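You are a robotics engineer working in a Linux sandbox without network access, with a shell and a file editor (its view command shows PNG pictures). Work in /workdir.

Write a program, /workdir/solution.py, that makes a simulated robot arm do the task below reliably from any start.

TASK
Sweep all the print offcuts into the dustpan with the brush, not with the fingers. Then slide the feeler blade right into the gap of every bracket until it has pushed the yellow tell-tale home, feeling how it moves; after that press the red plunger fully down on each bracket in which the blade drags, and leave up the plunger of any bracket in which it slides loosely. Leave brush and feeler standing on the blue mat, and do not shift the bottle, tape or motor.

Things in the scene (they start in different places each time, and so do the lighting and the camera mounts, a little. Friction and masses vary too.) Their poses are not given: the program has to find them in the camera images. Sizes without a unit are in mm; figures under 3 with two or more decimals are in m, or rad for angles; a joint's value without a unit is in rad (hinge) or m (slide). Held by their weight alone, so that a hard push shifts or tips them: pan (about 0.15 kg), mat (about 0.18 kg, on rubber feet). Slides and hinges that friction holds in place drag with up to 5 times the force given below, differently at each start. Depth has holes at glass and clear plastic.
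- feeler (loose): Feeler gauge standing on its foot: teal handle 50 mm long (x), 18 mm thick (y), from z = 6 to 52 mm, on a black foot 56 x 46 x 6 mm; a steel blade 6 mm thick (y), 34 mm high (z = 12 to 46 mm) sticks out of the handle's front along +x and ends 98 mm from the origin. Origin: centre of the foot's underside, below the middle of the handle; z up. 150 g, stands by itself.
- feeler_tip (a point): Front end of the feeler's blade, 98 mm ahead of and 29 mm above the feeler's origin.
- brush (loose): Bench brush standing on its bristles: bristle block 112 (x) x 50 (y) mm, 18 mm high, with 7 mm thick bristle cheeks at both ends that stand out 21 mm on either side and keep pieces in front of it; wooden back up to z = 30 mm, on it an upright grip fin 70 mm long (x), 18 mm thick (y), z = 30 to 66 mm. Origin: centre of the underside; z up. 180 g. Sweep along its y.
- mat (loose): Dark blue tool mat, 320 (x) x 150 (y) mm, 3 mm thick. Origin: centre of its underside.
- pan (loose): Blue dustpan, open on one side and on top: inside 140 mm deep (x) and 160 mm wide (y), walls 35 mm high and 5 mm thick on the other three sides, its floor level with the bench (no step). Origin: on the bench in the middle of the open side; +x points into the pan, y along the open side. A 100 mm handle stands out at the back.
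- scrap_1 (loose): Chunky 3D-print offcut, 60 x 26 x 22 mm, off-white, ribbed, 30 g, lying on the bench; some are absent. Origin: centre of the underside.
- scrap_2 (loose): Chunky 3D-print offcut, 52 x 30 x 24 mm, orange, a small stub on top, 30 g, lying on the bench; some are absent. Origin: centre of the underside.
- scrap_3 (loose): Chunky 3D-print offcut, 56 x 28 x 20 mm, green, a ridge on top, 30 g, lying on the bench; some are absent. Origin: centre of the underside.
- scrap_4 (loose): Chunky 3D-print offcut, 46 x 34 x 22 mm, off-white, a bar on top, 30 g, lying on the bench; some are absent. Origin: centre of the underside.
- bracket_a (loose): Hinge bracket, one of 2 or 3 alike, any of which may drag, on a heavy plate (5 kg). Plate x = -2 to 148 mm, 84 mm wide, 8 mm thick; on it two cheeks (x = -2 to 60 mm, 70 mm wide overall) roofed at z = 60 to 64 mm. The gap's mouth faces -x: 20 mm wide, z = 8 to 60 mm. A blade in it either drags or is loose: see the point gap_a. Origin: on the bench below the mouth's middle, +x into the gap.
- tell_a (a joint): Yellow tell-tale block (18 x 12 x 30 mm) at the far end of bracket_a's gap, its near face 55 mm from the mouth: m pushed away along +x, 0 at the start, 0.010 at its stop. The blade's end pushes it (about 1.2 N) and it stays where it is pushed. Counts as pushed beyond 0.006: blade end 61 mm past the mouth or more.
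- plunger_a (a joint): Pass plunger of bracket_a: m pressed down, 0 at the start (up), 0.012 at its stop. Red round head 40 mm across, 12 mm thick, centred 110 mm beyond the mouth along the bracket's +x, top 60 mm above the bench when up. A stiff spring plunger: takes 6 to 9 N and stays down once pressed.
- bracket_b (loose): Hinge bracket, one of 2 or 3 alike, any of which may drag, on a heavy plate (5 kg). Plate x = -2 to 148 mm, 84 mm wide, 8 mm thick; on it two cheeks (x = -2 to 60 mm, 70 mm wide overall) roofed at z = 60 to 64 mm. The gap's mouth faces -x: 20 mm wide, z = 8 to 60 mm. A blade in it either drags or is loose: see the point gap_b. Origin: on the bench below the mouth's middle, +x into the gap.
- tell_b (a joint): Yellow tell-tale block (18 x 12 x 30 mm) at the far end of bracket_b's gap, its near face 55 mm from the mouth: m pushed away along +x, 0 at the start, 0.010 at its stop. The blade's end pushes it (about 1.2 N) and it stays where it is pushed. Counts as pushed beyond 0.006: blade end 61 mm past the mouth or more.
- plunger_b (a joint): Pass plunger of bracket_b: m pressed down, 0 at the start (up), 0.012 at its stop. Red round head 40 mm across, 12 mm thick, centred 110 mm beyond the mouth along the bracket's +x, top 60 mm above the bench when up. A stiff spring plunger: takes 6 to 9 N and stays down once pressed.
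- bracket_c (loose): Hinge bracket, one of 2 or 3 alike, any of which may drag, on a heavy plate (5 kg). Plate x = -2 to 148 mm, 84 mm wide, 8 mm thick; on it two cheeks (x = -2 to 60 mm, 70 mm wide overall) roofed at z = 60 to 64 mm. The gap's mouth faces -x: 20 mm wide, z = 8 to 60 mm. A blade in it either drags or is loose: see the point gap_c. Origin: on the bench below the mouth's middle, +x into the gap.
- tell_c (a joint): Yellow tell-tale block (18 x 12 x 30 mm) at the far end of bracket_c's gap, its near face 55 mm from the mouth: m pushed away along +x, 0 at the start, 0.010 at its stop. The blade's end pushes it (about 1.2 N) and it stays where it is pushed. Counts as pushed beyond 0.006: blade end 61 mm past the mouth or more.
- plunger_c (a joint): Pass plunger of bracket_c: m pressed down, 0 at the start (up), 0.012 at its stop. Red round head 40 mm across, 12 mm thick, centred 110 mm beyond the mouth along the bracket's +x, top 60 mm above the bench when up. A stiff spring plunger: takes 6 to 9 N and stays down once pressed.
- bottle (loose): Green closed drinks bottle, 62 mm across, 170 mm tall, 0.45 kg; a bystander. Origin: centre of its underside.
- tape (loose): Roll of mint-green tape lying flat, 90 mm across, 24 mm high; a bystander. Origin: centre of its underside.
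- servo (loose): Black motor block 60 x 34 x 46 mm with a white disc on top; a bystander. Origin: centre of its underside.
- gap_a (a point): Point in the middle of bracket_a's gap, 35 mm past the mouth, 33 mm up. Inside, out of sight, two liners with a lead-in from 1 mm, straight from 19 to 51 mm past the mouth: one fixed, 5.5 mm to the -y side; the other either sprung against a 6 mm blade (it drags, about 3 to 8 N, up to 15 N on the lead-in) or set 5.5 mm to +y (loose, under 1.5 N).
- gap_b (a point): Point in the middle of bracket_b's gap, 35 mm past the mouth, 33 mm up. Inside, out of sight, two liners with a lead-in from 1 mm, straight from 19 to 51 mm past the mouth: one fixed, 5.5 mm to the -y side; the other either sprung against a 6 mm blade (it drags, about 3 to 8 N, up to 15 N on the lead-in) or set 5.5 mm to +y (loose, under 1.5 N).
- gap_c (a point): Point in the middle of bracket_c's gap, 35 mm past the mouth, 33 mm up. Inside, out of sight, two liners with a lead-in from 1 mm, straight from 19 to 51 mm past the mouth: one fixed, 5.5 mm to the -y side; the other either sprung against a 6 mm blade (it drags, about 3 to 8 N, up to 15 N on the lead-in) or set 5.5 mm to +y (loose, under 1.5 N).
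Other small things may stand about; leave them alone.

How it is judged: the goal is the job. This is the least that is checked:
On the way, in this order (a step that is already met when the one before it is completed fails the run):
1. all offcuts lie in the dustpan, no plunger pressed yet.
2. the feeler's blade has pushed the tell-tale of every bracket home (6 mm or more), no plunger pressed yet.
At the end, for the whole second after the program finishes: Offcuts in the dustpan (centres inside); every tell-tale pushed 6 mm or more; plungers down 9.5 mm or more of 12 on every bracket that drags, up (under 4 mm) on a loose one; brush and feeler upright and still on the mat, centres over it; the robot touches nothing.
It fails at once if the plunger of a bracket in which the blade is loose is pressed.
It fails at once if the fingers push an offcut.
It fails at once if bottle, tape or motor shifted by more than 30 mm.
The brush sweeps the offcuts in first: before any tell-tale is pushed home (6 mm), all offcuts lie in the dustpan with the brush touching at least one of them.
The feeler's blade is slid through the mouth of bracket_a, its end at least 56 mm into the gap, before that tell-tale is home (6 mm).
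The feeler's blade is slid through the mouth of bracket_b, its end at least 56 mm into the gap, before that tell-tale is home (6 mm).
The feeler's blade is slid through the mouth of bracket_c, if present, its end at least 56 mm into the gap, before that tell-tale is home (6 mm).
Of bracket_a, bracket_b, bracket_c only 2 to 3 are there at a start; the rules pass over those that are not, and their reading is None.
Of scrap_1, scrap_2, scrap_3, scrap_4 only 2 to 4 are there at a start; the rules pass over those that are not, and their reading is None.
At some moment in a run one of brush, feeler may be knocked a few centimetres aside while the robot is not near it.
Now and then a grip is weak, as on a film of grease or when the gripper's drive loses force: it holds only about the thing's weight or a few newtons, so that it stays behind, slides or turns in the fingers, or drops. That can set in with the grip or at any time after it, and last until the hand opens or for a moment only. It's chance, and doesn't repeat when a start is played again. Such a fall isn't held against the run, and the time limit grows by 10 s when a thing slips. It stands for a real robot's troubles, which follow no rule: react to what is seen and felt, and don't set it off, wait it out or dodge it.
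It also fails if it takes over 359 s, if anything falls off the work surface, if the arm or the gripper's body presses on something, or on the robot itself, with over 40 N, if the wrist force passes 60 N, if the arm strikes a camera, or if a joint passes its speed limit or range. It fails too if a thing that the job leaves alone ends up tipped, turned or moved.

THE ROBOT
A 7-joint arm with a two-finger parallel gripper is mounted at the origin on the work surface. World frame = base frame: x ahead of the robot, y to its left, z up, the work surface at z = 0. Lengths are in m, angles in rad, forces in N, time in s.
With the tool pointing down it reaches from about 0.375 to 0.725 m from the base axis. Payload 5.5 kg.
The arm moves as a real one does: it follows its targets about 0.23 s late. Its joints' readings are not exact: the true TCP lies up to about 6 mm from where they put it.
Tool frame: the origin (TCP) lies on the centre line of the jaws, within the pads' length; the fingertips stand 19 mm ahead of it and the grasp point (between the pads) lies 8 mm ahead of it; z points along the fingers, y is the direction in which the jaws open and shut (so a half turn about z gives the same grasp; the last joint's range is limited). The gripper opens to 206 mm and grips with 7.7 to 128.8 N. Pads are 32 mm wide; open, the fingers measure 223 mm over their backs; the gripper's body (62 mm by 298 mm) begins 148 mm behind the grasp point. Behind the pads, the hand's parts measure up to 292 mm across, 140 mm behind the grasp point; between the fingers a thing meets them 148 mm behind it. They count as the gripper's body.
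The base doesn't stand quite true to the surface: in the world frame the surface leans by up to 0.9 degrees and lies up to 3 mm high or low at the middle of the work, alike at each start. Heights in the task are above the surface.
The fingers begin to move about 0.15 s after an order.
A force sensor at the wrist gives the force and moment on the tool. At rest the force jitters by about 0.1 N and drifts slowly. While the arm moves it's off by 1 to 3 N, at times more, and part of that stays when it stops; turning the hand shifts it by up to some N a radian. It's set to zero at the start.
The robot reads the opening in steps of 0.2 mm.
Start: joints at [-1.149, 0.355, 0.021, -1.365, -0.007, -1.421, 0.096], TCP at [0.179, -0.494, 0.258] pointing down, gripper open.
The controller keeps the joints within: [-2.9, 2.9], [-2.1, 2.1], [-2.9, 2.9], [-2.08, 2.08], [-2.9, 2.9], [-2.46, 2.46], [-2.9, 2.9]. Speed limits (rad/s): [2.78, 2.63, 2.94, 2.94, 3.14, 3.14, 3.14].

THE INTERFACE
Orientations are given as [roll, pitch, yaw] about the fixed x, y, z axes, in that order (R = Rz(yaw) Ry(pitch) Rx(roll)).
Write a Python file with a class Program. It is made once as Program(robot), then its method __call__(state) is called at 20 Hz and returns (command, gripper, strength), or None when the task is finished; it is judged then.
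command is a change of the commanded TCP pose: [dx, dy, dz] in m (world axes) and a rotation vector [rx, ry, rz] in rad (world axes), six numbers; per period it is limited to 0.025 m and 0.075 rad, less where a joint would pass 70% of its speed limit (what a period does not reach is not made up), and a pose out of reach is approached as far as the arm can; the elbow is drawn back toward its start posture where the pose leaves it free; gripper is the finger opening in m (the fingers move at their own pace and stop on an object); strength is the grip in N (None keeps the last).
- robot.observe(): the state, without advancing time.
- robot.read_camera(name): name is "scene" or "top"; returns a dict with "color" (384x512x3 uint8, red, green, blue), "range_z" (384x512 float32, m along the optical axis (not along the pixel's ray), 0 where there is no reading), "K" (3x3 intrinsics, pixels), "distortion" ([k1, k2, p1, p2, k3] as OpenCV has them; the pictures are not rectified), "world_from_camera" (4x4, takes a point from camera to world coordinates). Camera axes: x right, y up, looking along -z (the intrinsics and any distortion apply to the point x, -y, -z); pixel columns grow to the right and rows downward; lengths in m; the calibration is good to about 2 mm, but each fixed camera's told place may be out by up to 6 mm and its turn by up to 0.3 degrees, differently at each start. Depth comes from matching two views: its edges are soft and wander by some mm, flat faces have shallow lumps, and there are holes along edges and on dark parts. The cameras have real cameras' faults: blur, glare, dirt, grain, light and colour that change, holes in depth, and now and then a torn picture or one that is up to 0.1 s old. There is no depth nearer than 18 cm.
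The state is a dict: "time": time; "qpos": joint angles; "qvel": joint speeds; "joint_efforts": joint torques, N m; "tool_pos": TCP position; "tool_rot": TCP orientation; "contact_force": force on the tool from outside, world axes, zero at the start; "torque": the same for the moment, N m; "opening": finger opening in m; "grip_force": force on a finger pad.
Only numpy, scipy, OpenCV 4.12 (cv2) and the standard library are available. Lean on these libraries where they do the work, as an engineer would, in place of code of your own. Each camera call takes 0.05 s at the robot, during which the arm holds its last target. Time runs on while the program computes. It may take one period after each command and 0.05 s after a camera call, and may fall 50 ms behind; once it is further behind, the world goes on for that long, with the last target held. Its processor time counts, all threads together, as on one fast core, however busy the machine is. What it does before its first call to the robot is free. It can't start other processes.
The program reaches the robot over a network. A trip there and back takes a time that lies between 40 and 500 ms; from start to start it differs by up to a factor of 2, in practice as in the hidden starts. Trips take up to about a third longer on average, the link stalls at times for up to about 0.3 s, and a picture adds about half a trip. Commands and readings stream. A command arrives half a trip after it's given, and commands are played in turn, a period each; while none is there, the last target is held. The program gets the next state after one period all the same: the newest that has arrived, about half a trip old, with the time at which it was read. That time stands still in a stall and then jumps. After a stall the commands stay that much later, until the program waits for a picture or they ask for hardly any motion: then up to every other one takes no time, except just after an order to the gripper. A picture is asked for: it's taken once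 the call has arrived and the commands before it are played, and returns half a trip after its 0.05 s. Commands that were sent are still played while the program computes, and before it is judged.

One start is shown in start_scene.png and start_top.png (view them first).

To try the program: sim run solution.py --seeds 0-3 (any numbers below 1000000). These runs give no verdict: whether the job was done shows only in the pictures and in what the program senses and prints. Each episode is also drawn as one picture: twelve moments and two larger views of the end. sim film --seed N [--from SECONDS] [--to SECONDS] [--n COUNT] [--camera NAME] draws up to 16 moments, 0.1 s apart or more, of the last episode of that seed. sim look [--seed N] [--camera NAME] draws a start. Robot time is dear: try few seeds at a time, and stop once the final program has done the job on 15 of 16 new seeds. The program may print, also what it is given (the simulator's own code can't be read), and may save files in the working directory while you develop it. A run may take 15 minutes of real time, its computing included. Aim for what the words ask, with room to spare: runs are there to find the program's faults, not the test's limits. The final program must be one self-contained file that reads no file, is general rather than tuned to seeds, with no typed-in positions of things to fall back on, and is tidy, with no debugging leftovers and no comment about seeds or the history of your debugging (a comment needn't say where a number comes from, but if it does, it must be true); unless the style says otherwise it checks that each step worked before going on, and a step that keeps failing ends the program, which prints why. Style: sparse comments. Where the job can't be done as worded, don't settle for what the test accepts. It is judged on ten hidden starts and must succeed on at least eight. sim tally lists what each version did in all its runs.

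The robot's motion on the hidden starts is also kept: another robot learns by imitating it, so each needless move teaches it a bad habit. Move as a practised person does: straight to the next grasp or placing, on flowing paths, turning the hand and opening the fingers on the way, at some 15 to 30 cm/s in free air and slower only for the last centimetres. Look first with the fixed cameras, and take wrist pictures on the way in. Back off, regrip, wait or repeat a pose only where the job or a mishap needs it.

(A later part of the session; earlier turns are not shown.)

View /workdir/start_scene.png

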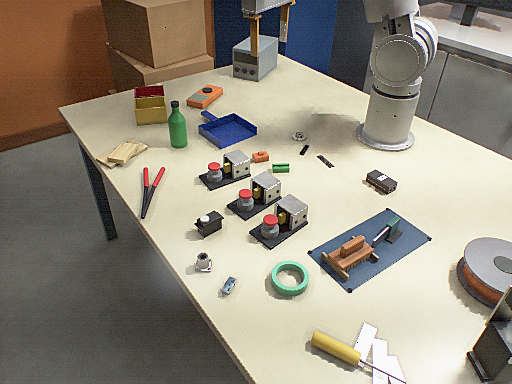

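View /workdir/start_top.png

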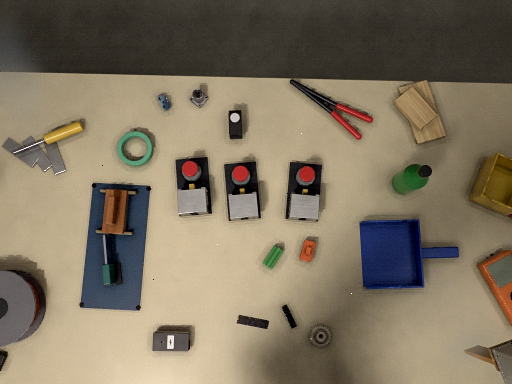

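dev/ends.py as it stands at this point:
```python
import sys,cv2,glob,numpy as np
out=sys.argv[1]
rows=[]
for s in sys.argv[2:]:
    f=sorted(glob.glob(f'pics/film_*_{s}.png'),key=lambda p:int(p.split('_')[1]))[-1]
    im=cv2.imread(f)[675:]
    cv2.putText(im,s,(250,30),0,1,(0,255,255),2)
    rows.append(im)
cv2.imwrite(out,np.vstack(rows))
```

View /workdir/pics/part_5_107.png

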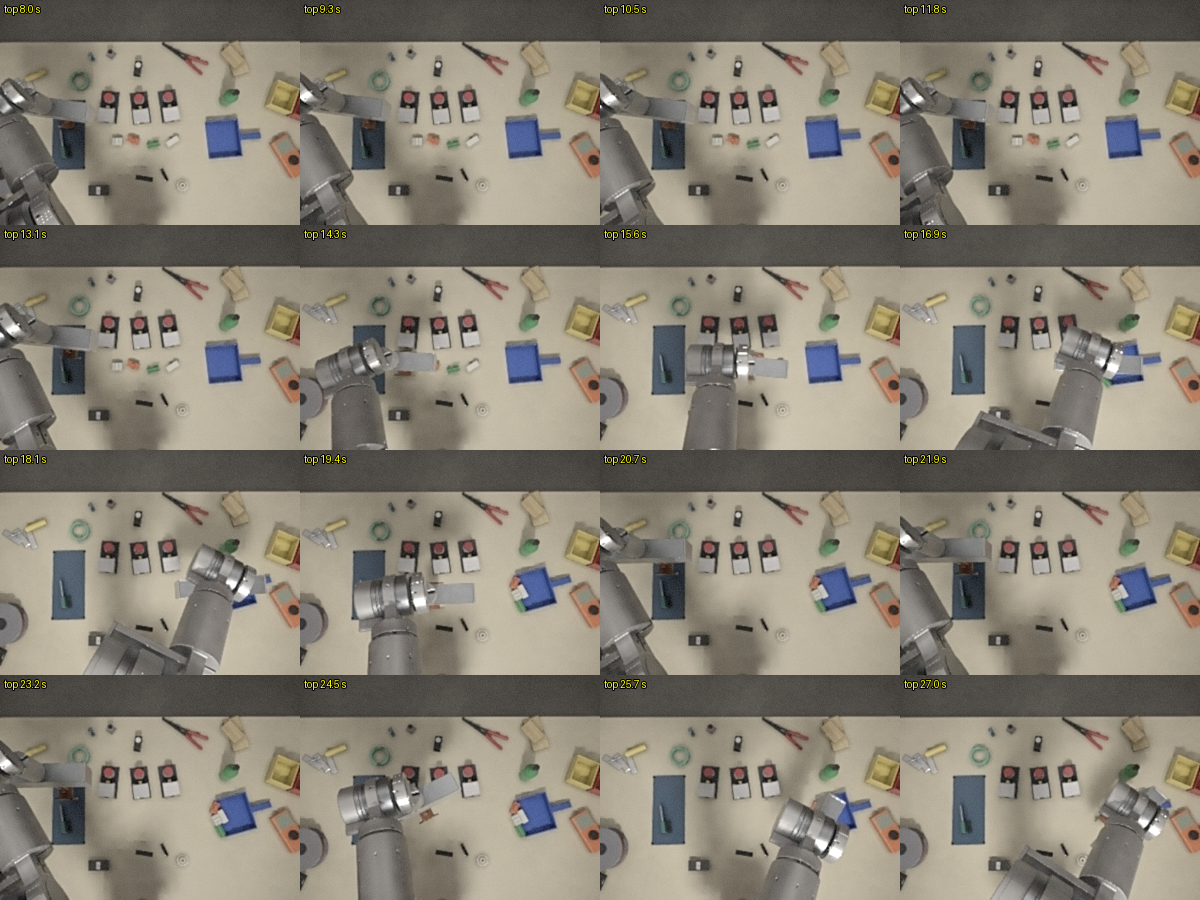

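```bash
cd /workdir && sim run solution.py --seeds 108-115 2>&1 | grep -v drawn; python3 dev/ends.py dev/e1.png 108 109 110 111; python3 dev/ends.py dev/e2.png 112 113 114 115; sim tally | tail -1
```

```text
seed 108: ran (53.45 s, 0.63 s of it while the program computed)
  peaks (forces smoothed over 0.04 s; joint_speed as a share of its limit): {'wrist_N': 29.05, 'joint_speed': 0.32}
  printed:
    Bracket 1 drags.
    Bracket 2 drags.
    Done.
seed 109: ran (52.29 s, 0.74 s of it while the program computed)
  peaks (forces smoothed over 0.04 s; joint_speed as a share of its limit): {'wrist_N': 29.66, 'joint_speed': 0.3}
  printed:
    Bracket 1 is loose.
    Bracket 2 is loose.
    Bracket 3 drags.
    Done.
seed 110: ran (50.6 s, 0.62 s of it while the program computed)
  peaks (forces smoothed over 0.04 s; joint_speed as a share of its limit): {'wrist_N': 35.06, 'joint_speed': 0.31}
  printed:
    Bracket 1 drags.
    Bracket 2 drags.
    Done.
seed 111: ran (64.27 s, 2.46 s of it while the program computed)
  peaks (forces smoothed over 0.04 s; joint_speed as a share of its limit): {'wrist_N': 27.49, 'joint_speed': 0.27}
  printed:
    Bracket 1 drags.
    Bracket 2 is loose.
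    The brush has been knocked aside.
    Done.
seed 112: ran (52.43 s, 0.65 s of it while the program computed)
  peaks (forces smoothed over 0.04 s; joint_speed as a share of its limit): {'wrist_N': 30.02, 'joint_speed': 0.28}
  printed:
    Bracket 1 drags.
    Bracket 2 drags.
    Done.
seed 113: ran (65.29 s, 0.7 s of it while the program computed)
  peaks (forces smoothed over 0.04 s; joint_speed as a share of its limit): {'wrist_N': 27.99, 'joint_speed': 0.35}
  printed:
    Bracket 1 drags.
    Bracket 2 drags.
    Bracket 3 drags.
    Done.
seed 114: ran (46.1 s, 0.82 s of it while the program computed)
  peaks (forces smoothed over 0.04 s; joint_speed as a share of its limit): {'wrist_N': 27.57, 'joint_speed': 0.29}
  printed:
    Bracket 1 is loose.
    Bracket 2 drags.
    Done.
seed 115: ran (52.62 s, 1.1 s of it while the program computed)
  peaks (forces smoothed over 0.04 s; joint_speed as a share of its limit): {'wrist_N': 31.1, 'joint_speed': 0.3}
  printed:
    Bracket 1 drags.
    Bracket 2 drags.
    Done.
8 run
version 11, solution.py as it stands: 16 runs, on seeds 100-115; peak wrist force 35 N, highest fall 0 mm, largest shift of a thing to be left alone 0 mm
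```

View /workdir/dev/e1.png

View /workdir/dev/e2.png

```bash
cd /workdir && cat dev/p1_vision.py | head -420
```

```bash
cd /workdir && tail -n +421 dev/p1_vision.py; cat dev/p2_sweep.py
```

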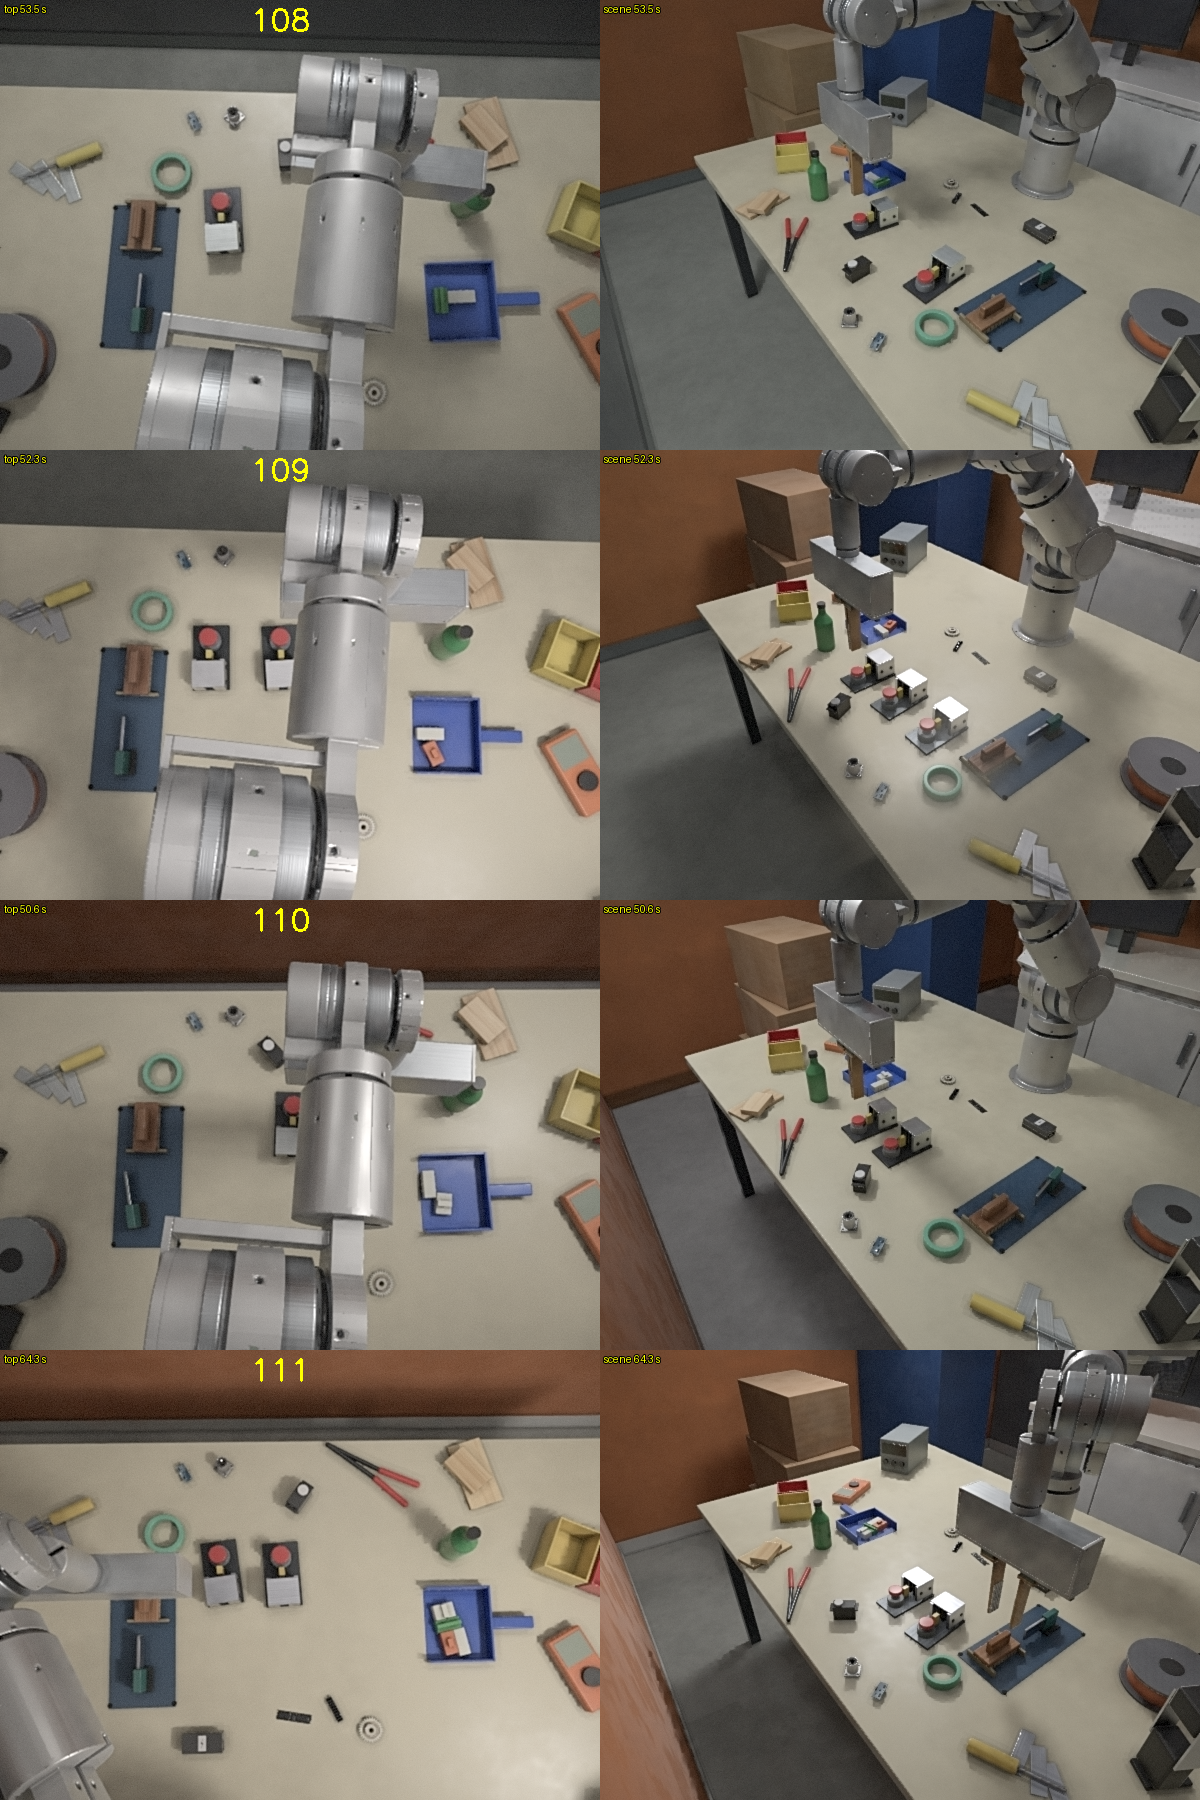

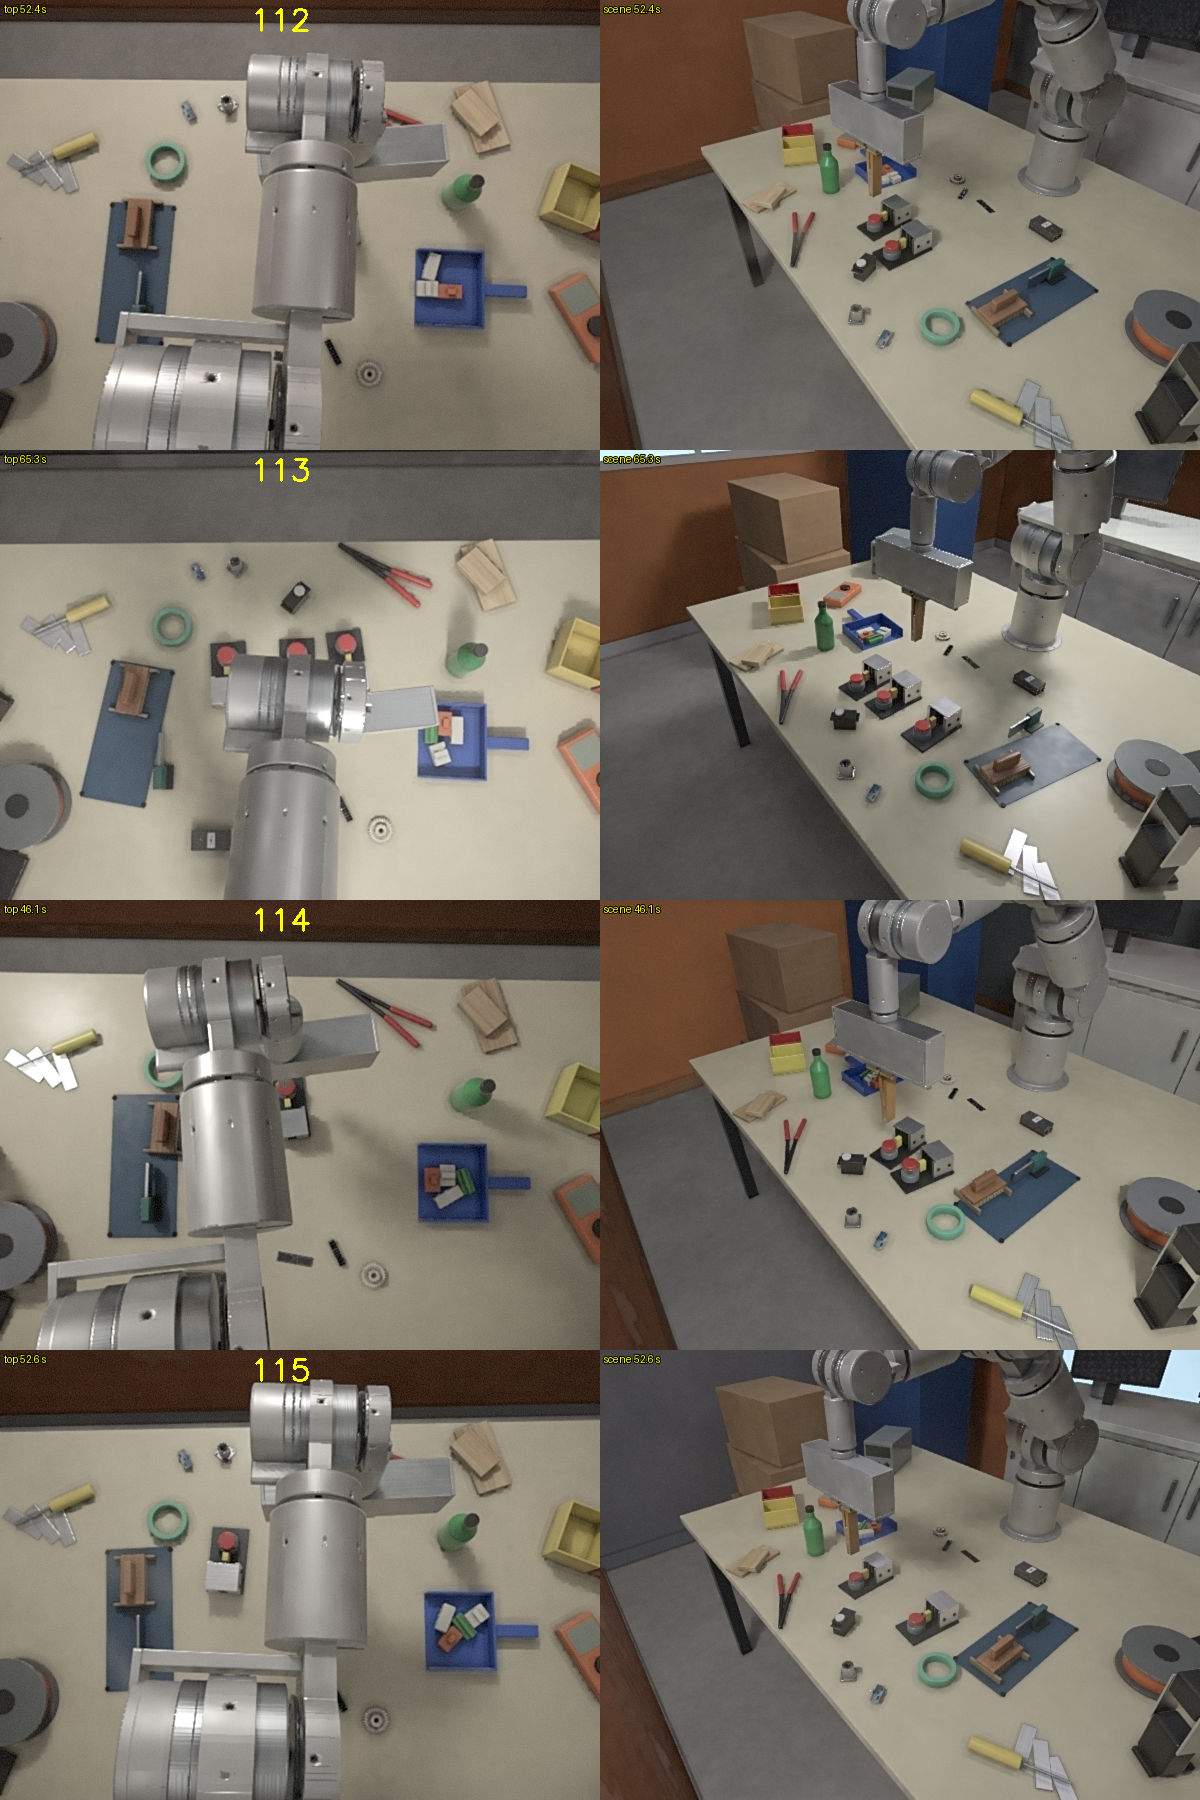

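```text
"""Sweep the offcuts into the dustpan, gauge each bracket, press the plungers of those that drag.

Poses are in the bench frame (z = height above the bench): [x, y, z, yaw] for things and the hand.
"""
import itertools
from collections import deque
from dataclasses import dataclass
from functools import partial

import cv2
import numpy as np
from scipy import sparse
from scipy.spatial import KDTree
from scipy.spatial.transform import Rotation

cv2.setNumThreads(1)

MM = 0.001
DT = 0.05
REACH = (0.375, 0.725)
MAT_TOP = 3 * MM
PLUNGER = np.array([110, 0, 60]) * MM


class Failure(Exception):
    """The job cannot go on."""


class Mishap(Exception):
    """The tool is not in the hand as it should be and has to be picked up afresh."""


def wrap(angle, period=2 * np.pi):
    return (angle + period / 2) % period - period / 2


def spin(yaw):
    c, s = np.cos(yaw), np.sin(yaw)
    return np.array([[c, -s, 0], [s, c, 0], [0, 0, 1]])


def offset(pose, x=0.0, y=0.0, z=0.0, yaw=0.0):
    """The pose moved along its own axes."""
    return pose + np.append(spin(pose[3]) @ (x, y, z), yaw)


def local(pose, points):
    """Points in the frame of the pose."""
    return (np.asarray(points)[..., :3] - pose[:3]) @ spin(pose[3])


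def at_height(pose, z):
    return np.array([pose[0], pose[1], z, pose[3]])


# ---------------------------------------------------------------- vision

class Shape:
    """A thing made of boxes (x0, x1, y0, y1, z0, z1 in mm), sampled for matching with pictures."""

    def __init__(self, boxes, step, disc=None, low_tops=True):
        boxes = np.array(boxes, float).reshape(-1, 3, 2)
        self.low, self.high = boxes[..., 0] * MM, boxes[..., 1] * MM
        tops, air, rims, tangents = [], [], [], []
        for box in boxes:
            ticks = [a + (b - a) * (np.arange(n) + 0.5) / n
                     for (a, b), n in zip(box, np.ceil(np.ptp(box, axis=1) / step).astype(int))]
            top = box[2, 1]
            if top > 18 or low_tops:
                tops += itertools.product(ticks[0], ticks[1], [top])
            if top > 18:
                air += itertools.product(ticks[0], box[1] + (-9, 9), [top - 4])
                air += itertools.product(box[0] + (-9, 9), ticks[1], [top - 4])
            for axis in range(3):
                spans = [ticks[k] if k == axis else box[k] + (-0.05, 0.05) for k in range(3)]
                points = list(itertools.product(*spans))
                rims += points
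                tangents += [np.eye(3)[axis]] * len(points)
        if disc:
            x, radius, z = disc
            for a in np.linspace(0, 2 * np.pi, 24, endpoint=False):
                rims.append((x + radius * np.cos(a), radius * np.sin(a), z))
                tangents.append((-np.sin(a), np.cos(a), 0))
                tops.append((x + radius * np.cos(a) / 2, radius * np.sin(a) / 2, z))
        tops, air = np.array(tops) * MM, np.reshape(air, (-1, 3)) * MM
        self.tops = tops[~self.hidden(tops + (0, 0, MM), np.array([0, 0, 9.0]))]
        self.air = air[~self.holds(air, 6 * MM)]
        # Depth smears narrow, tall parts, which then seem lower than they are.
        self.slack = np.float32(np.maximum(np.r_[0.3 * self.tops[:, 2], np.zeros(len(self.air))], 8 * MM))
        self.rims, self.tangents = np.array(rims) * MM, np.array(tangents)
        self.outline = np.unique(self.rims.round(3) * (1, 1, 0), axis=0)

    def holds(self, points, margin, axes=3):
        """Which points lie within the margin of the shape; with axes=2, as seen from above."""
        p = points[..., None, :axes]
        return ((p > self.low[:, :axes] - margin) & (p < self.high[:, :axes] + margin)).all(-1).any(-1)

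    def hidden(self, points, eye):
        ray = (eye - points + 1e-9)[:, None]
        a, b = (self.low - points[:, None]) / ray, (self.high - points[:, None]) / ray
        return (np.maximum(a, b).min(-1) > np.maximum(np.minimum(a, b).max(-1), 0)).any(-1)


BRUSH = Shape([(-56, 56, -25, 25, 0, 30), (-35, 35, -9, 9, 30, 66),
               (-56, -49, -46, 46, 0, 18), (49, 56, -46, 46, 0, 18)], step=7)
FEELER_BOXES = [(-28, 28, -23, 23, 0, 6), (-25, 25, -9, 9, 6, 52), (25, 98, -3, 3, 12, 46)]
FEELER = Shape(FEELER_BOXES, step=5, low_tops=False)
FEELER_HANDLE = Shape(FEELER_BOXES[:2], step=4, low_tops=False)
BRACKET = Shape([(-2, 148, -42, 42, 0, 8), (-1, 58, -35, 35, 8, 64)], step=10, disc=(110, 20, 60))
PAN_SIDES = [(0, 145, -85, -80, 0, 35), (0, 145, 80, 85, 0, 35), (140, 145, -80, 80, 0, 35),
             (145, 245, -13, 13, 25, 35)]
PAN = Shape(PAN_SIDES + [(0, 140, -80, 80, 0, 0.5)], step=12)
PAN_WALLS = Shape(PAN_SIDES, step=4)
MAT = Shape([(-160, 160, -75, 75, 0, 3)], step=14)
OFFCUT_SIZES = {"orange": (52, 30, 24), "green": (56, 28, 20),
                "long": (60, 26, 22), "wide": (46, 34, 22)}
OFFCUTS = {name: Shape([(-a / 2, a / 2, -b / 2, b / 2, 0, h)], step=6)
           for name, (a, b, h) in OFFCUT_SIZES.items()}


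def carry_points(poses, points):
    """A thing's points at several poses, as an array of 3 x poses x points."""
    poses, points = np.float32(poses), np.float32(points)
    c, s = np.cos(poses[:, 3:]), np.sin(poses[:, 3:])
    x, y, z = points.T
    turned = np.stack([c * x - s * y, s * x + c * y, np.broadcast_to(z, (len(poses), len(z)))])
    return turned + poses.T[:3, :, None]


class View:
    """One or more pictures from a camera, with the camera's pose in the bench frame."""

    def __init__(self, frames, pose):
        self.K = np.array(frames[0]["K"], float)
        colors = np.float32([f["color"] for f in frames])
        depths = np.float32([f["range_z"] for f in frames])
        self.color = colors.mean(0)
        self.depth = depths.sum(0) / np.maximum((depths > 0).sum(0), 1).astype(np.float32)
        distortion = np.array(frames[0]["distortion"], float)
        if distortion.any():
            maps = cv2.initUndistortRectifyMap(self.K, distortion, None, self.K,
                                               self.depth.shape[::-1], cv2.CV_32FC1)
            self.color = cv2.remap(self.color, *maps, cv2.INTER_LINEAR)
            self.depth = cv2.remap(self.depth, *maps, cv2.INTER_NEAREST)
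        soft = cv2.GaussianBlur(np.sqrt(self.color + 8), (0, 0), 0.7)
        gx, gy = (cv2.Sobel(soft, cv2.CV_32F, *d, scale=1 / 8) for d in ((1, 0), (0, 1)))
        self.slopes = cv2.merge([cv2.transform(g, np.ones((1, 3))) for g in (gx * gx, gx * gy, gy * gy)])
        self.mount(pose)

    def mount(self, pose):
        self.pose, self.eye = pose, pose[:3, 3]
        self.lens = np.float32(self.K @ np.diag([1, -1, -1]) @ np.linalg.inv(pose)[:3])
        v, u = np.indices(self.depth.shape, np.float32)
        pixels = cv2.merge([u * self.depth, v * self.depth, self.depth])
        self.points = cv2.transform(pixels, np.c_[np.linalg.inv(self.lens[:, :3]), self.eye])
        self.points[self.depth == 0] = np.nan

    def bench_color(self):
        points = self.points[::6, ::6]
        return np.median(self.color[::6, ::6][in_workspace(points) & (abs(points[..., 2]) < 4 * MM)], axis=0) + 1

    def project(self, xyz):
        u, v, d = np.tensordot(self.lens[:, :3], np.float32(xyz), 1)
        d = d + self.lens[2, 3]
        return (u + self.lens[0, 3]) / d, (v + self.lens[1, 3]) / d, d

    def sample(self, image, xyz):
        u, v, _ = self.project(xyz)
        return cv2.remap(image, u, v, cv2.INTER_LINEAR)

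    def depth_score(self, shape, poses):
        """Near 1 where the thing's top faces are seen with free air around them."""
        u, v, d = self.project(carry_points(poses, np.r_[shape.tops, shape.air]))
        seen = cv2.remap(self.depth, u, v, cv2.INTER_NEAREST)
        beyond, n = seen - d, len(shape.tops)
        slack = np.where(beyond > 0, shape.slack, np.float32(8 * MM))
        agree = 1 / (1 + np.square(beyond / slack))
        score = (agree[:, :n] - 0.5 * (1 - agree[:, :n]) * (beyond[:, :n] > 0)).mean(1)
        if len(shape.air):
            score -= 0.6 * (np.maximum(agree[:, n:], 0.5 * (beyond[:, n:] < 0)) * (seen[:, n:] > 0)).mean(1)
        return score

    def edge_scorer(self, shape, pose):
        """A function that rates poses close to this one by the picture's edges along the outline."""
        shown = ~shape.hidden(shape.rims, local(pose, self.eye))
        rims, tangents = shape.rims[shown], shape.tangents[shown]
        u0, v0, _ = self.project(carry_points([pose], rims))
        u1, v1, _ = self.project(carry_points([pose], rims + tangents * MM))
        length = np.hypot(u1 - u0, v1 - v0)[0] + 1e-6
        tx, ty, weight = (u1 - u0) / length, (v1 - v0) / length, length / length.sum()

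        def score(poses):
            xx, xy, yy = np.moveaxis(self.sample(self.slopes, carry_points(poses, rims)), -1, 0)
            along = np.maximum(xx * tx * tx + 2 * xy * tx * ty + yy * ty * ty, 0)
            edge = np.maximum(np.sqrt(np.maximum(xx + yy - along, 0)) - np.sqrt(along), 0)
            return edge / (edge + 1.5) @ weight
        return score


def climb(score, pose, span, turn, first=3):
    """Coarse-to-fine grid search in x, y and yaw."""
    for cells, scale in ((first, 1.0), (2, 0.75 / first), (1, 0.24 / first), (1, 0.12 / first)):
        ticks = np.linspace(-scale, scale, 2 * cells + 1)
        poses = pose + np.array(list(itertools.product(ticks * span, ticks * span, [0], ticks * turn)))
        scores = score(poses)
        pose = poses[scores.argmax()]
    return pose, float(scores.max())


def refine(shape, pose, views, span, turn, depth_weight=0.25, first=3):
    scorers = [view.edge_scorer(shape, pose) for view in views]

    def score(poses):
        return np.mean([edges(poses) + depth_weight * view.depth_score(shape, poses)
                        for edges, view in zip(scorers, views)], axis=0)
    return climb(score, pose, span, turn, first)


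def search(shape, views, points, anchor, yaws, z=0.0, grid=7 * MM):
    """Poses that put the shape's anchor on one of the points, and their depth scores, best first."""
    points = points[abs(points[..., 2] - z - anchor[2]) < 10 * MM]
    spots = np.unique(np.round(points[:, :2] / grid), axis=0) * grid
    if not len(spots):
        return np.zeros((0, 4)), np.zeros(0)
    poses = np.concatenate([np.c_[spots - (spin(yaw) @ anchor)[:2], np.tile((z, yaw), (len(spots), 1))]
                            for yaw in yaws])
    scores = np.concatenate([np.mean([view.depth_score(shape, part) for view in views], axis=0)
                             for part in np.array_split(poses, 1 + len(poses) // 100)])
    order = np.argsort(-scores)
    return poses[order], scores[order]


def in_workspace(points):
    radius = np.hypot(points[..., 0], points[..., 1])
    return (radius > REACH[0] - 0.03) & (radius < REACH[1] + 0.05) & (points[..., 0] > abs(points[..., 1]) / 2)


def bench_plane(view):
    """Coefficients of z = a x + b y + c."""
    points = view.points[::3, ::3]
    points = np.float64(points[in_workspace(points) & (abs(points[..., 2]) < 0.03)])
    if len(points) < 300:
        raise Failure("the bench is not seen")
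    rows = np.c_[points[:, :2], np.ones(len(points))]
    keep = np.ones(len(points), bool)
    for band in (8, 5, 4, 4):
        plane = np.linalg.lstsq(rows[keep], points[keep, 2], rcond=None)[0]
        keep = abs(rows @ plane - points[:, 2]) < band * MM
    return plane


def plane_normal(plane):
    normal = np.array([-plane[0], -plane[1], 1])
    return normal / np.linalg.norm(normal)


def find_brackets(views):
    view = views[0]
    poses, scores = search(BRACKET, [view], view.points[in_workspace(view.points)], PLUNGER,
                           np.arange(-15, 15) * np.pi / 15, grid=12 * MM)
    if not (scores > 0.3).any():
        return []
    poses = poses[scores > 0.3]
    red, green, _ = np.transpose([v.sample(v.color, carry_points(poses, [PLUNGER]))[:, 0] / v.bench_color()
                                  for v in views])
    poses = poses[(red > 1.2 * green).any(1)]
    found = []
    while len(found) < 3 and len(poses):
        rough, _ = refine(BRACKET, poses[0], [view], 12 * MM, 0.15, 1.0, first=4)
        pose, _ = refine(BRACKET, rough, [view], 5 * MM, 0.06, 0.1)
        if view.depth_score(BRACKET, [pose])[0] > 0.38:
            found.append(pose)
        heads = carry_points(poses, [PLUNGER])[..., 0].T
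        poses = poses[np.linalg.norm(local(pose, heads) - PLUNGER, axis=1) > 0.06]
    return found


def flat_patches(view):
    """(middle pose, length, width in mm) of large flat areas that are bluer or darker than the bench."""
    x, y, z = cv2.split(view.points)
    flat = (abs(z) < 12 * MM) & (np.hypot(x, y) < REACH[1] + 0.15)
    red, green, blue = cv2.split(np.float32((cv2.GaussianBlur(view.color, (0, 0), 1) + 4) / view.bench_color()))
    masks = [blue > ratio * red for ratio in (1.1, 1.22, 1.45, 1.85)] + [green < level for level in (0.5, 0.7, 0.9)]
    for mask in masks:
        mask = cv2.morphologyEx(np.uint8(flat & mask), cv2.MORPH_CLOSE, np.ones((3, 3)))
        mask = cv2.morphologyEx(mask, cv2.MORPH_OPEN, np.ones((5, 5)))
        _, labels, stats, _ = cv2.connectedComponentsWithStats(mask)
        for label in 1 + np.flatnonzero(stats[1:, cv2.CC_STAT_AREA] > 700):
            middle, sides, angle = cv2.minAreaRect(view.points[(labels == label) & flat][:, :2] / MM)
            yaw = np.radians(angle + 90 * (sides[1] > sides[0]))
            yield np.array([middle[0] * MM, middle[1] * MM, 0, yaw]), max(sides), min(sides)


def find_mat_and_pan(views):
    mats, pans = [], []
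    for middle, long, wide in itertools.chain(*map(flat_patches, views)):
        if 280 < long < 360 and 120 < wide < 190:
            mats.append(middle)
        elif long < 190 and wide > 110:
            pans += [offset(offset(middle, yaw=k * np.pi / 2), x=-0.068) for k in range(4)]
    if pans:
        pans = np.array(pans)[np.argsort(-views[0].depth_score(PAN, pans))[:4]]
    found = []
    for name, shape, guesses in (("mat", MAT, mats), ("dustpan", PAN, pans)):
        fits = [refine(shape, pose, views[:1], 12 * MM, 0.08, first=4) for pose in guesses[:5]]
        pose, score = max(fits, key=lambda fit: fit[1], default=(None, 0))
        if score < 0.25:
            raise Failure(f"the {name} is not seen")
        found.append(pose)
    return found


def find_tool(shape, views, near, radius, swing, others):
    """Pose of the upright brush or feeler within radius and swing of a pose, or None."""
    seeds = []
    for view in views:
        around = np.hypot(view.points[..., 0] - near[0], view.points[..., 1] - near[1]) < radius
        red, green, _ = (cv2.blur(view.color, (3, 3))[around] / view.bench_color()).T
        seeds.append(view.points[around][red > green if shape is BRUSH else green > 1.08 * red])
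    seeds = np.concatenate(seeds)
    anchor = np.array([0, 0, shape.high[:, 2].max() - 5 * MM])
    poses, _ = search(shape, views, apart_from(others, seeds[seeds[:, 2] > 0.03], 10 * MM), anchor,
                      near[3] + np.arange(-swing, swing, 0.15), near[2])
    guesses = []
    while len(poses) and len(guesses) < 2:
        guesses.append(refine(shape, poses[0], views, 10 * MM, 0.16, 0.6, first=4)[0])
        poses = poses[(abs(poses - guesses[-1]) > (8 * MM, 8 * MM, 1, 0.2)).any(1)]
    guesses += [np.append(pose[:3], near[3]) for pose in guesses[:1]]
    fits = [refine(shape, pose, views, 6 * MM, 0.09, 0.1, first=4) for pose in guesses + [near]]
    pose, _ = max(fits, key=lambda fit: fit[1] + 0.15 * views[0].depth_score(shape, [fit[0]])[0])
    solid = max(climb(partial(view.depth_score, shape), pose, 5 * MM, 0.05, first=1)[1] for view in views)
    return pose if solid > 0.22 else None


def tell_tale_end(view, bracket):
    """How far past the mouth the yellow block ends, or None if the top view doesn't show it."""
    depths = np.arange(61, 88, 0.5) * MM
    face = [(depth, y * MM, 49 * MM) for depth in depths for y in range(-4, 5)]
    color = view.sample(view.color, carry_points([bracket], face)).reshape(len(depths), -1, 3).mean(1)
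    red, green, blue = (color / view.bench_color()).T
    yellow = (red + green) / 2 - blue + 0.3 * green
    covered = (view.sample(view.points, carry_points([bracket], face))[..., 2] > 0.1).any()
    if covered or np.ptp(yellow) < 0.1:
        return None
    peak = yellow.argmax()
    return depths[peak + np.sum(np.cumprod(yellow[peak:] > (yellow.max() + yellow.min()) / 2)) - 1]


def raised(view):
    """Points of low things that stand on the bench, and points of taller ones."""
    height = cv2.GaussianBlur(np.nan_to_num(view.points[..., 2]), (0, 0), 1.0)
    tall = cv2.dilate(np.uint8(height > 42 * MM), np.ones((9, 9))) > 0
    solid = cv2.morphologyEx(np.uint8((height > 11 * MM) & (view.depth > 0)), cv2.MORPH_OPEN, np.ones((3, 3))) > 0
    return view.points[solid & ~tall], view.points[solid & tall]


def apart_from(things, points, margin):
    for shape, pose in things:
        points = points[~shape.holds(local(pose, points), margin, axes=2)]
    return points


def find_offcuts(views, points, most=len(OFFCUTS)):
    """The offcuts that account for the raised points, as a dict of name: pose."""
    top = views[0]
    color = cv2.GaussianBlur(top.color, (0, 0), 0.7) + 1
    red, green, _ = np.moveaxis(color / top.bench_color(), -1, 0)
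    blue = (color[..., 2] > 1.25 * color[..., 0]) & (color[..., 2] > 1.08 * color[..., 1])
    masks = {"orange": red > 1.2 * green, "green": (green > 1.15 * red) & ~blue}
    white = ~(blue | masks["orange"] | masks["green"]) & (top.points[..., 2] > 9 * MM)
    if len(points):
        points = points[top.sample(np.float32(blue), points.T[:, None])[0] < 0.5]
    if len(points) < 40:
        return {}
    spots = np.unique(np.round(points[:, :2] / (5 * MM)), axis=0) * 5 * MM
    poses = np.array([(x, y, 0, yaw) for x, y in spots for yaw in np.arange(12) * np.pi / 12])
    scores = {}
    for name, shape in OFFCUTS.items():
        mask = np.float32(masks.get(name, white))
        scores[name] = (top.depth_score(shape, poses) + top.sample(mask, carry_points(poses, shape.tops)).mean(1)
                        - 0.3 * top.sample(mask, carry_points(poses, shape.air)).mean(1))
    probes = np.moveaxis(carry_points(poses, OFFCUTS["green"].tops[::3]), 0, -1)
    found = {}
    while len(found) < most and len(points) > 40:
        best = max(score.max() for score in scores.values())
        if best < 0.45:
            break
        fits = {name: refine(OFFCUTS[name], poses[score.argmax()], views, 6 * MM, 0.25, 0.3)
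                for name, score in scores.items() if score.max() > best - 0.15}
        name = max(fits, key=lambda name: fits[name][1])
        found[name] = fits[name][0]
        del scores[name]
        overlap = OFFCUTS[name].holds(local(found[name], probes), 0, axes=2).mean(1)
        scores = {other: score - 3 * overlap for other, score in scores.items()}
        points = apart_from([(OFFCUTS[name], found[name])], points, 6 * MM)
    return found


class Cameras:
    """The two fixed cameras, levelled on the bench and brought into agreement with each other."""

    def __init__(self, robot):
        self.robot = robot
        shots = [(name, robot.read_camera(name)) for name in ("top", "scene", "top")]
        self.views = []
        for name in ("top", "scene"):
            frames = [frame for key, frame in shots if key == name]
            self.views.append(View(frames, np.array(frames[0]["world_from_camera"], float)))
        planes = [bench_plane(view) for view in self.views]
        plane, middle = np.mean(planes, axis=0), np.mean(REACH)
        level = np.clip(plane @ (middle, 0, 1), -3 * MM, 3 * MM)
        self.tilt = Rotation.align_vectors(plane_normal(plane), [0, 0, 1])[0]
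        self.origin = np.array([middle, 0, level]) - self.tilt.apply([middle, 0, 0])
        for view, own in zip(self.views, planes):
            pose = np.eye(4)
            pose[:3, :3] = Rotation.align_vectors([0, 0, 1], plane_normal(own))[0].as_matrix() @ view.pose[:3, :3]
            pose[:2, 3] = self.tilt.inv().apply(view.eye - self.origin)[:2]
            pose[2, 3] = (view.eye - (0, 0, own[2])) @ plane_normal(own)
            view.mount(pose)
```

```text
    def register(self, things):
        """Shift the side camera until it sees the (shape, pose) pairs where the top camera does."""
        scene = self.views[1]
        centre = np.mean([pose[:3] for _, pose in things], axis=0)
        scorers = [(scene.edge_scorer(shape, pose), pose) for shape, pose in things]

        def score(moves):
            return sum(edges(np.c_[carry_points(moves, [pose[:3] - centre])[..., 0].T + centre, moves[:, 3] + pose[3]])
                       for edges, pose in scorers)
        ticks = np.arange(-25, 25.1, 2.5) * MM
        moves = np.array(list(itertools.product(ticks, ticks, [0], [0])))
        move = moves[score(moves).argmax()]
        for _ in range(2):
            move, _ = climb(score, move, 3 * MM, 0.012)
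        pose = scene.pose.copy()
        pose[:3, :3] = spin(-move[3]) @ pose[:3, :3]
        pose[:3, 3] = local(move, scene.eye - centre) + centre
        scene.mount(pose)

    def look(self, name):
        return View([self.robot.read_camera(name)], self.views[name == "scene"].pose)


# ---------------------------------------------------------------- choosing a stroke of the brush

CORNERS = np.array([1 + 1j, 1 - 1j, -1 - 1j, -1 + 1j])
PLAN_STEP = 3 * MM
PLANAR = [0, 1, 3]


class Floorplan:
    """Distance to the nearest obstacle, seen from above."""
    CELL, HALF = 2 * MM, 450

    def __init__(self, things, clutter=()):
        free = np.ones((2 * self.HALF, self.HALF), np.uint8)
        points = [carry_points([pose], shape.outline)[:, 0].T for shape, pose in things]
        free[self.cells(np.concatenate(points + [np.reshape(clutter, (-1, 3))]).T)] = 0
        self.distance = cv2.distanceTransform(free, cv2.DIST_L2, 5) * self.CELL

    def cells(self, xyz):
        return (np.clip(np.rint(xyz[1] / self.CELL).astype(int) + self.HALF, 0, 2 * self.HALF - 1),
                np.clip(np.rint(xyz[0] / self.CELL).astype(int), 0, self.HALF - 1))

    def clearance(self, shape, poses):
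        return self.distance[self.cells(carry_points(poses, shape.outline))].min(1)


def length(knots):
    return np.hypot(*np.diff(knots, axis=0).T[:2]).sum()


def resample(knots, count):
    way = np.r_[0, np.cumsum(np.hypot(*np.diff(knots, axis=0).T[:2]) + 1e-9)]
    return np.transpose([np.interp(np.linspace(0, way[-1], count), way, axis) for axis in np.transpose(knots)])


def footprint(shape, boxes):
    """(centre, half size) of some of the shape's boxes, as complex numbers."""
    low, high = (corner[boxes, :2] @ (1, 1j) for corner in (shape.low, shape.high))
    return list(zip((low + high) / 2, (high - low) / 2))


def simulate(strokes, offcuts, pan, brackets, rng):
    """Quasi-static pushing. Gives the final [x, y, yaw] of the offcuts and the pan for each stroke.

    Every stroke is played with its own errors of position and its own friction.
    """
    runs, n = len(strokes), len(offcuts)
    parts = [footprint(OFFCUTS[name], [0]) for name in offcuts]
    parts += [footprint(PAN, [0, 1, 2]), footprint(BRUSH, [0, 2, 3])] + [footprint(BRACKET, [0])] * len(brackets)
    owner = np.repeat(np.arange(len(parts)), [len(part) for part in parts])
    centre, half = np.transpose(sum(parts, []))
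    corners = centre[:, None] + half.real[:, None] * CORNERS.real + 1j * half.imag[:, None] * CORNERS.imag
    radius = np.r_[0.85 * abs(half[:n]), np.full(len(parts) - n, 0.15)]
    ease = np.r_[np.ones(n), 0.1, np.zeros(1 + len(brackets))]
    mobility = np.tile(np.c_[ease, ease, ease / radius ** 2].ravel(), runs)
    first, second = np.array([pair for pair in itertools.permutations(range(len(owner)), 2) if min(pair) < n]).T
    state = np.tile(np.array([*offcuts.values(), pan, pan, *brackets])[:, PLANAR], (runs, 1, 1))
    state[:, :n] += rng.normal(size=(runs, n, 3)) * (1.2 * MM, 1.2 * MM, 0.05)
    strokes = strokes + rng.normal(size=(runs, 1, 3)) * (2 * MM, 2 * MM, 0.01)
    friction = rng.uniform(0.35, 0.9, runs)
    memory = np.zeros((2, runs, len(first), 4))
    for here, there in itertools.pairwise(np.moveaxis(strokes, 1, 0)):
        # Contacts: a corner of one box close to a face of another.
        state[:, n + 1] = here
        place, turn = (state[..., 0] + 1j * state[..., 1])[:, owner], np.exp(1j * state[..., 2])[:, owner]
        middle = place + turn * centre
        apart = (middle[:, first] - middle[:, second]) / turn[:, second]
        span = abs(half[first]) + 2 * PLAN_STEP
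        run, pair = np.nonzero(np.maximum(abs(apart.real) - half[second].real,
                                          abs(apart.imag) - half[second].imag) < span)
        a, b = first[pair], second[pair]
        points = place[run, a, None] + turn[run, a, None] * corners[a]
        seen = (points - middle[run, b, None]) / turn[run, b, None]
        gap_x, gap_y = abs(seen.real) - half[b, None].real, abs(seen.imag) - half[b, None].imag
        gap = np.maximum(gap_x, gap_y)
        row, corner = touch = np.nonzero((gap < 1.5 * PLAN_STEP) & (np.minimum(gap_x, gap_y) < 0))
        if not len(row):
            continue
        run, pair, a, b, points, seen = run[row], pair[row], a[row], b[row], points[touch], seen[touch]
        normal = turn[run, b] * np.where(gap_x[touch] > gap_y[touch], np.sign(seen.real), 1j * np.sign(seen.imag))
        # Normal and friction impulses by projected iteration, starting from the last step's.
        axes = np.stack([normal, 1j * normal])
        rates = np.stack([sign * rate for box, sign in ((a, 1), (b, -1))
                          for rate in (axes.real, axes.imag, (axes * np.conj(points - place[run, box])).imag)], -1)
        columns = np.stack([3 * (run * len(parts) + owner[box]) + k for box in (a, b) for k in range(3)], -1)
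        jacobian = sparse.csr_array((rates.ravel(), np.tile(columns.ravel(), 2), 6 * np.arange(2 * len(row) + 1)),
                                    shape=(2 * len(row), state.size))
        reaction = jacobian.T
        gain = 0.4 / (rates ** 2 * mobility[columns]).sum(-1)
        drive = np.zeros_like(state)
        drive[:, n + 1] = there - here
        closing = (jacobian @ drive.ravel()).reshape(2, -1)
        closing[0] += np.maximum(gap, gap / 2)[touch]
        push = memory[:, run, pair, corner]
        for _ in range(14):
            push -= gain * (closing + (jacobian @ (mobility * (reaction @ push.ravel()))).reshape(2, -1))
            push[0] = np.maximum(push[0], 0)
            push[1] = np.clip(push[1], -friction[run] * push[0], friction[run] * push[0])
        memory[:] = 0
        memory[:, run, pair, corner] = push
        state += (mobility * (reaction @ push.ravel())).reshape(state.shape)
    return state[:, :n], state[:, n]


def in_pan(pan, pose):
    depth, side, _ = local(pan, pose)
    return 6 * MM < depth < 140 * MM and abs(side) < 80 * MM


def stroke_costs(strokes, repeats, offcuts, pan, brackets, rng):
    """About 1 for each offcut left outside, more if it is hard to get at; a shifted pan counts too."""
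    steps = int(max(map(length, strokes)) / PLAN_STEP) + 2
    paths = np.repeat([resample(stroke, steps)[:, PLANAR] for stroke in strokes], repeats, axis=0)
    pieces, pans = simulate(paths, offcuts, pan, brackets, rng)
    place = (pieces[..., :2] - pans[:, None, :2]) @ (1, 1j) * np.exp(-1j * pans[:, 2:])
    depth, side = place.real / MM, abs(place.imag) / MM
    inside = (depth > 8) & (depth < 140) & (side < 80)
    astray = np.maximum(side - 25, 0) / 60 * (1 + np.maximum(depth + 80, 0) / 50)
    cost = np.where(inside, np.maximum(22 - depth, 0) / 100, 1 + astray).sum(1)
    cost += np.hypot(*(pans[:, :2] - pan[:2]).T) / (40 * MM) + abs(pans[:, 2] - pan[3]) * 3
    return cost.reshape(-1, repeats).mean(1)


def draft_stroke(offcuts, pan, spread, rng):
    """Four brush poses: from behind an offcut into the pan or, now and then, just toward its front."""
    outside = [name for name, pose in offcuts.items() if not in_pan(pan, pose)]
    places = np.array([offcuts[name] for name in outside])
    aside = rng.random() < 0.3 * (spread - 1)
    name = rng.choice(outside) if aside else outside[local(pan, places)[:, 0].argmin()]
    piece = offcuts[name]
    way = (offset(pan, x=-rng.uniform(0.06, 0.2)) if aside else offset(pan, x=0.2)) - piece
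    heading = np.arctan2(way[1], way[0]) + rng.normal() * (0.3 * spread if aside else 0.05 * spread ** 2)
    ahead = np.array([piece[0], piece[1], 0, heading])
    back = local(ahead, carry_points([piece], OFFCUTS[name].outline)[:, 0].T)[:, 0].min()
    lane = 0 if aside else np.clip(local(ahead, places)[:, 1].mean(), -0.02, 0.02)
    start = offset(ahead, x=back - 40 * MM, y=lane + rng.normal() * 10 * MM * spread)
    if aside:
        knots = np.linspace(start, offset(start, x=rng.uniform(0.04, 0.16)), 4)
    else:
        end = offset(pan, x=rng.uniform(-18, -8 + 6 * spread) * MM, y=rng.normal() * 5 * MM * spread)
        end[3] = heading + wrap(pan[3] - heading) + rng.normal() * 0.03 * spread
        knots = np.linspace(start, end, 4)
        knots[1:3] = [offset(knot, y=rng.normal() * 10 * MM * spread, yaw=rng.normal() * 0.04 * spread)
                      for knot in knots[1:3]]
    knots[:, 3] += wrap(knots[:, 3].mean() + np.pi / 2, np.pi) - knots[:, 3].mean()
    return knots


def plan_stroke(offcuts, pan, brackets, floorplan, rng):
    """The plainest stroke found that gets the offcuts in whatever the small errors are."""
    pieces = Floorplan([(OFFCUTS[name], pose) for name, pose in offcuts.items()])

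    def possible(stroke):
        radius = np.hypot(stroke[:, 0], stroke[:, 1])
        return (REACH[0] + 0.01 < radius.min() and radius.max() < REACH[1]
                and pieces.clearance(BRUSH, stroke[:1])[0] > 7 * MM
                and not BRUSH.holds(local(stroke[0], list(offcuts.values())), 0, axes=2).any()
                and floorplan.clearance(BRUSH, resample(stroke, 60)).min() > 8 * MM)

    best, lowest = None, np.inf
    for spread, count in ((0.5, 12), (1.0, 30), (1.5, 50), (2.0, 50), (3.0, 50), (4.5, 50)):
        drafts = (draft_stroke(offcuts, pan, spread, rng) for _ in range(round(12 * count * max(spread, 1))))
        strokes = np.array(list(itertools.islice(filter(possible, drafts), count)))
        if not len(strokes):
            continue
        strokes = strokes[np.argsort(stroke_costs(strokes, 3, offcuts, pan, brackets, rng))[:4]]
        costs = stroke_costs(strokes, 20, offcuts, pan, brackets, rng)
        if costs.min() < lowest:
            best, lowest = strokes[costs.argmin()], costs.min()
        if lowest < 0.06 * spread + 0.03:
            break
    if best is None:
        raise Failure("there is no room for the brush behind the offcuts")
    return best
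```

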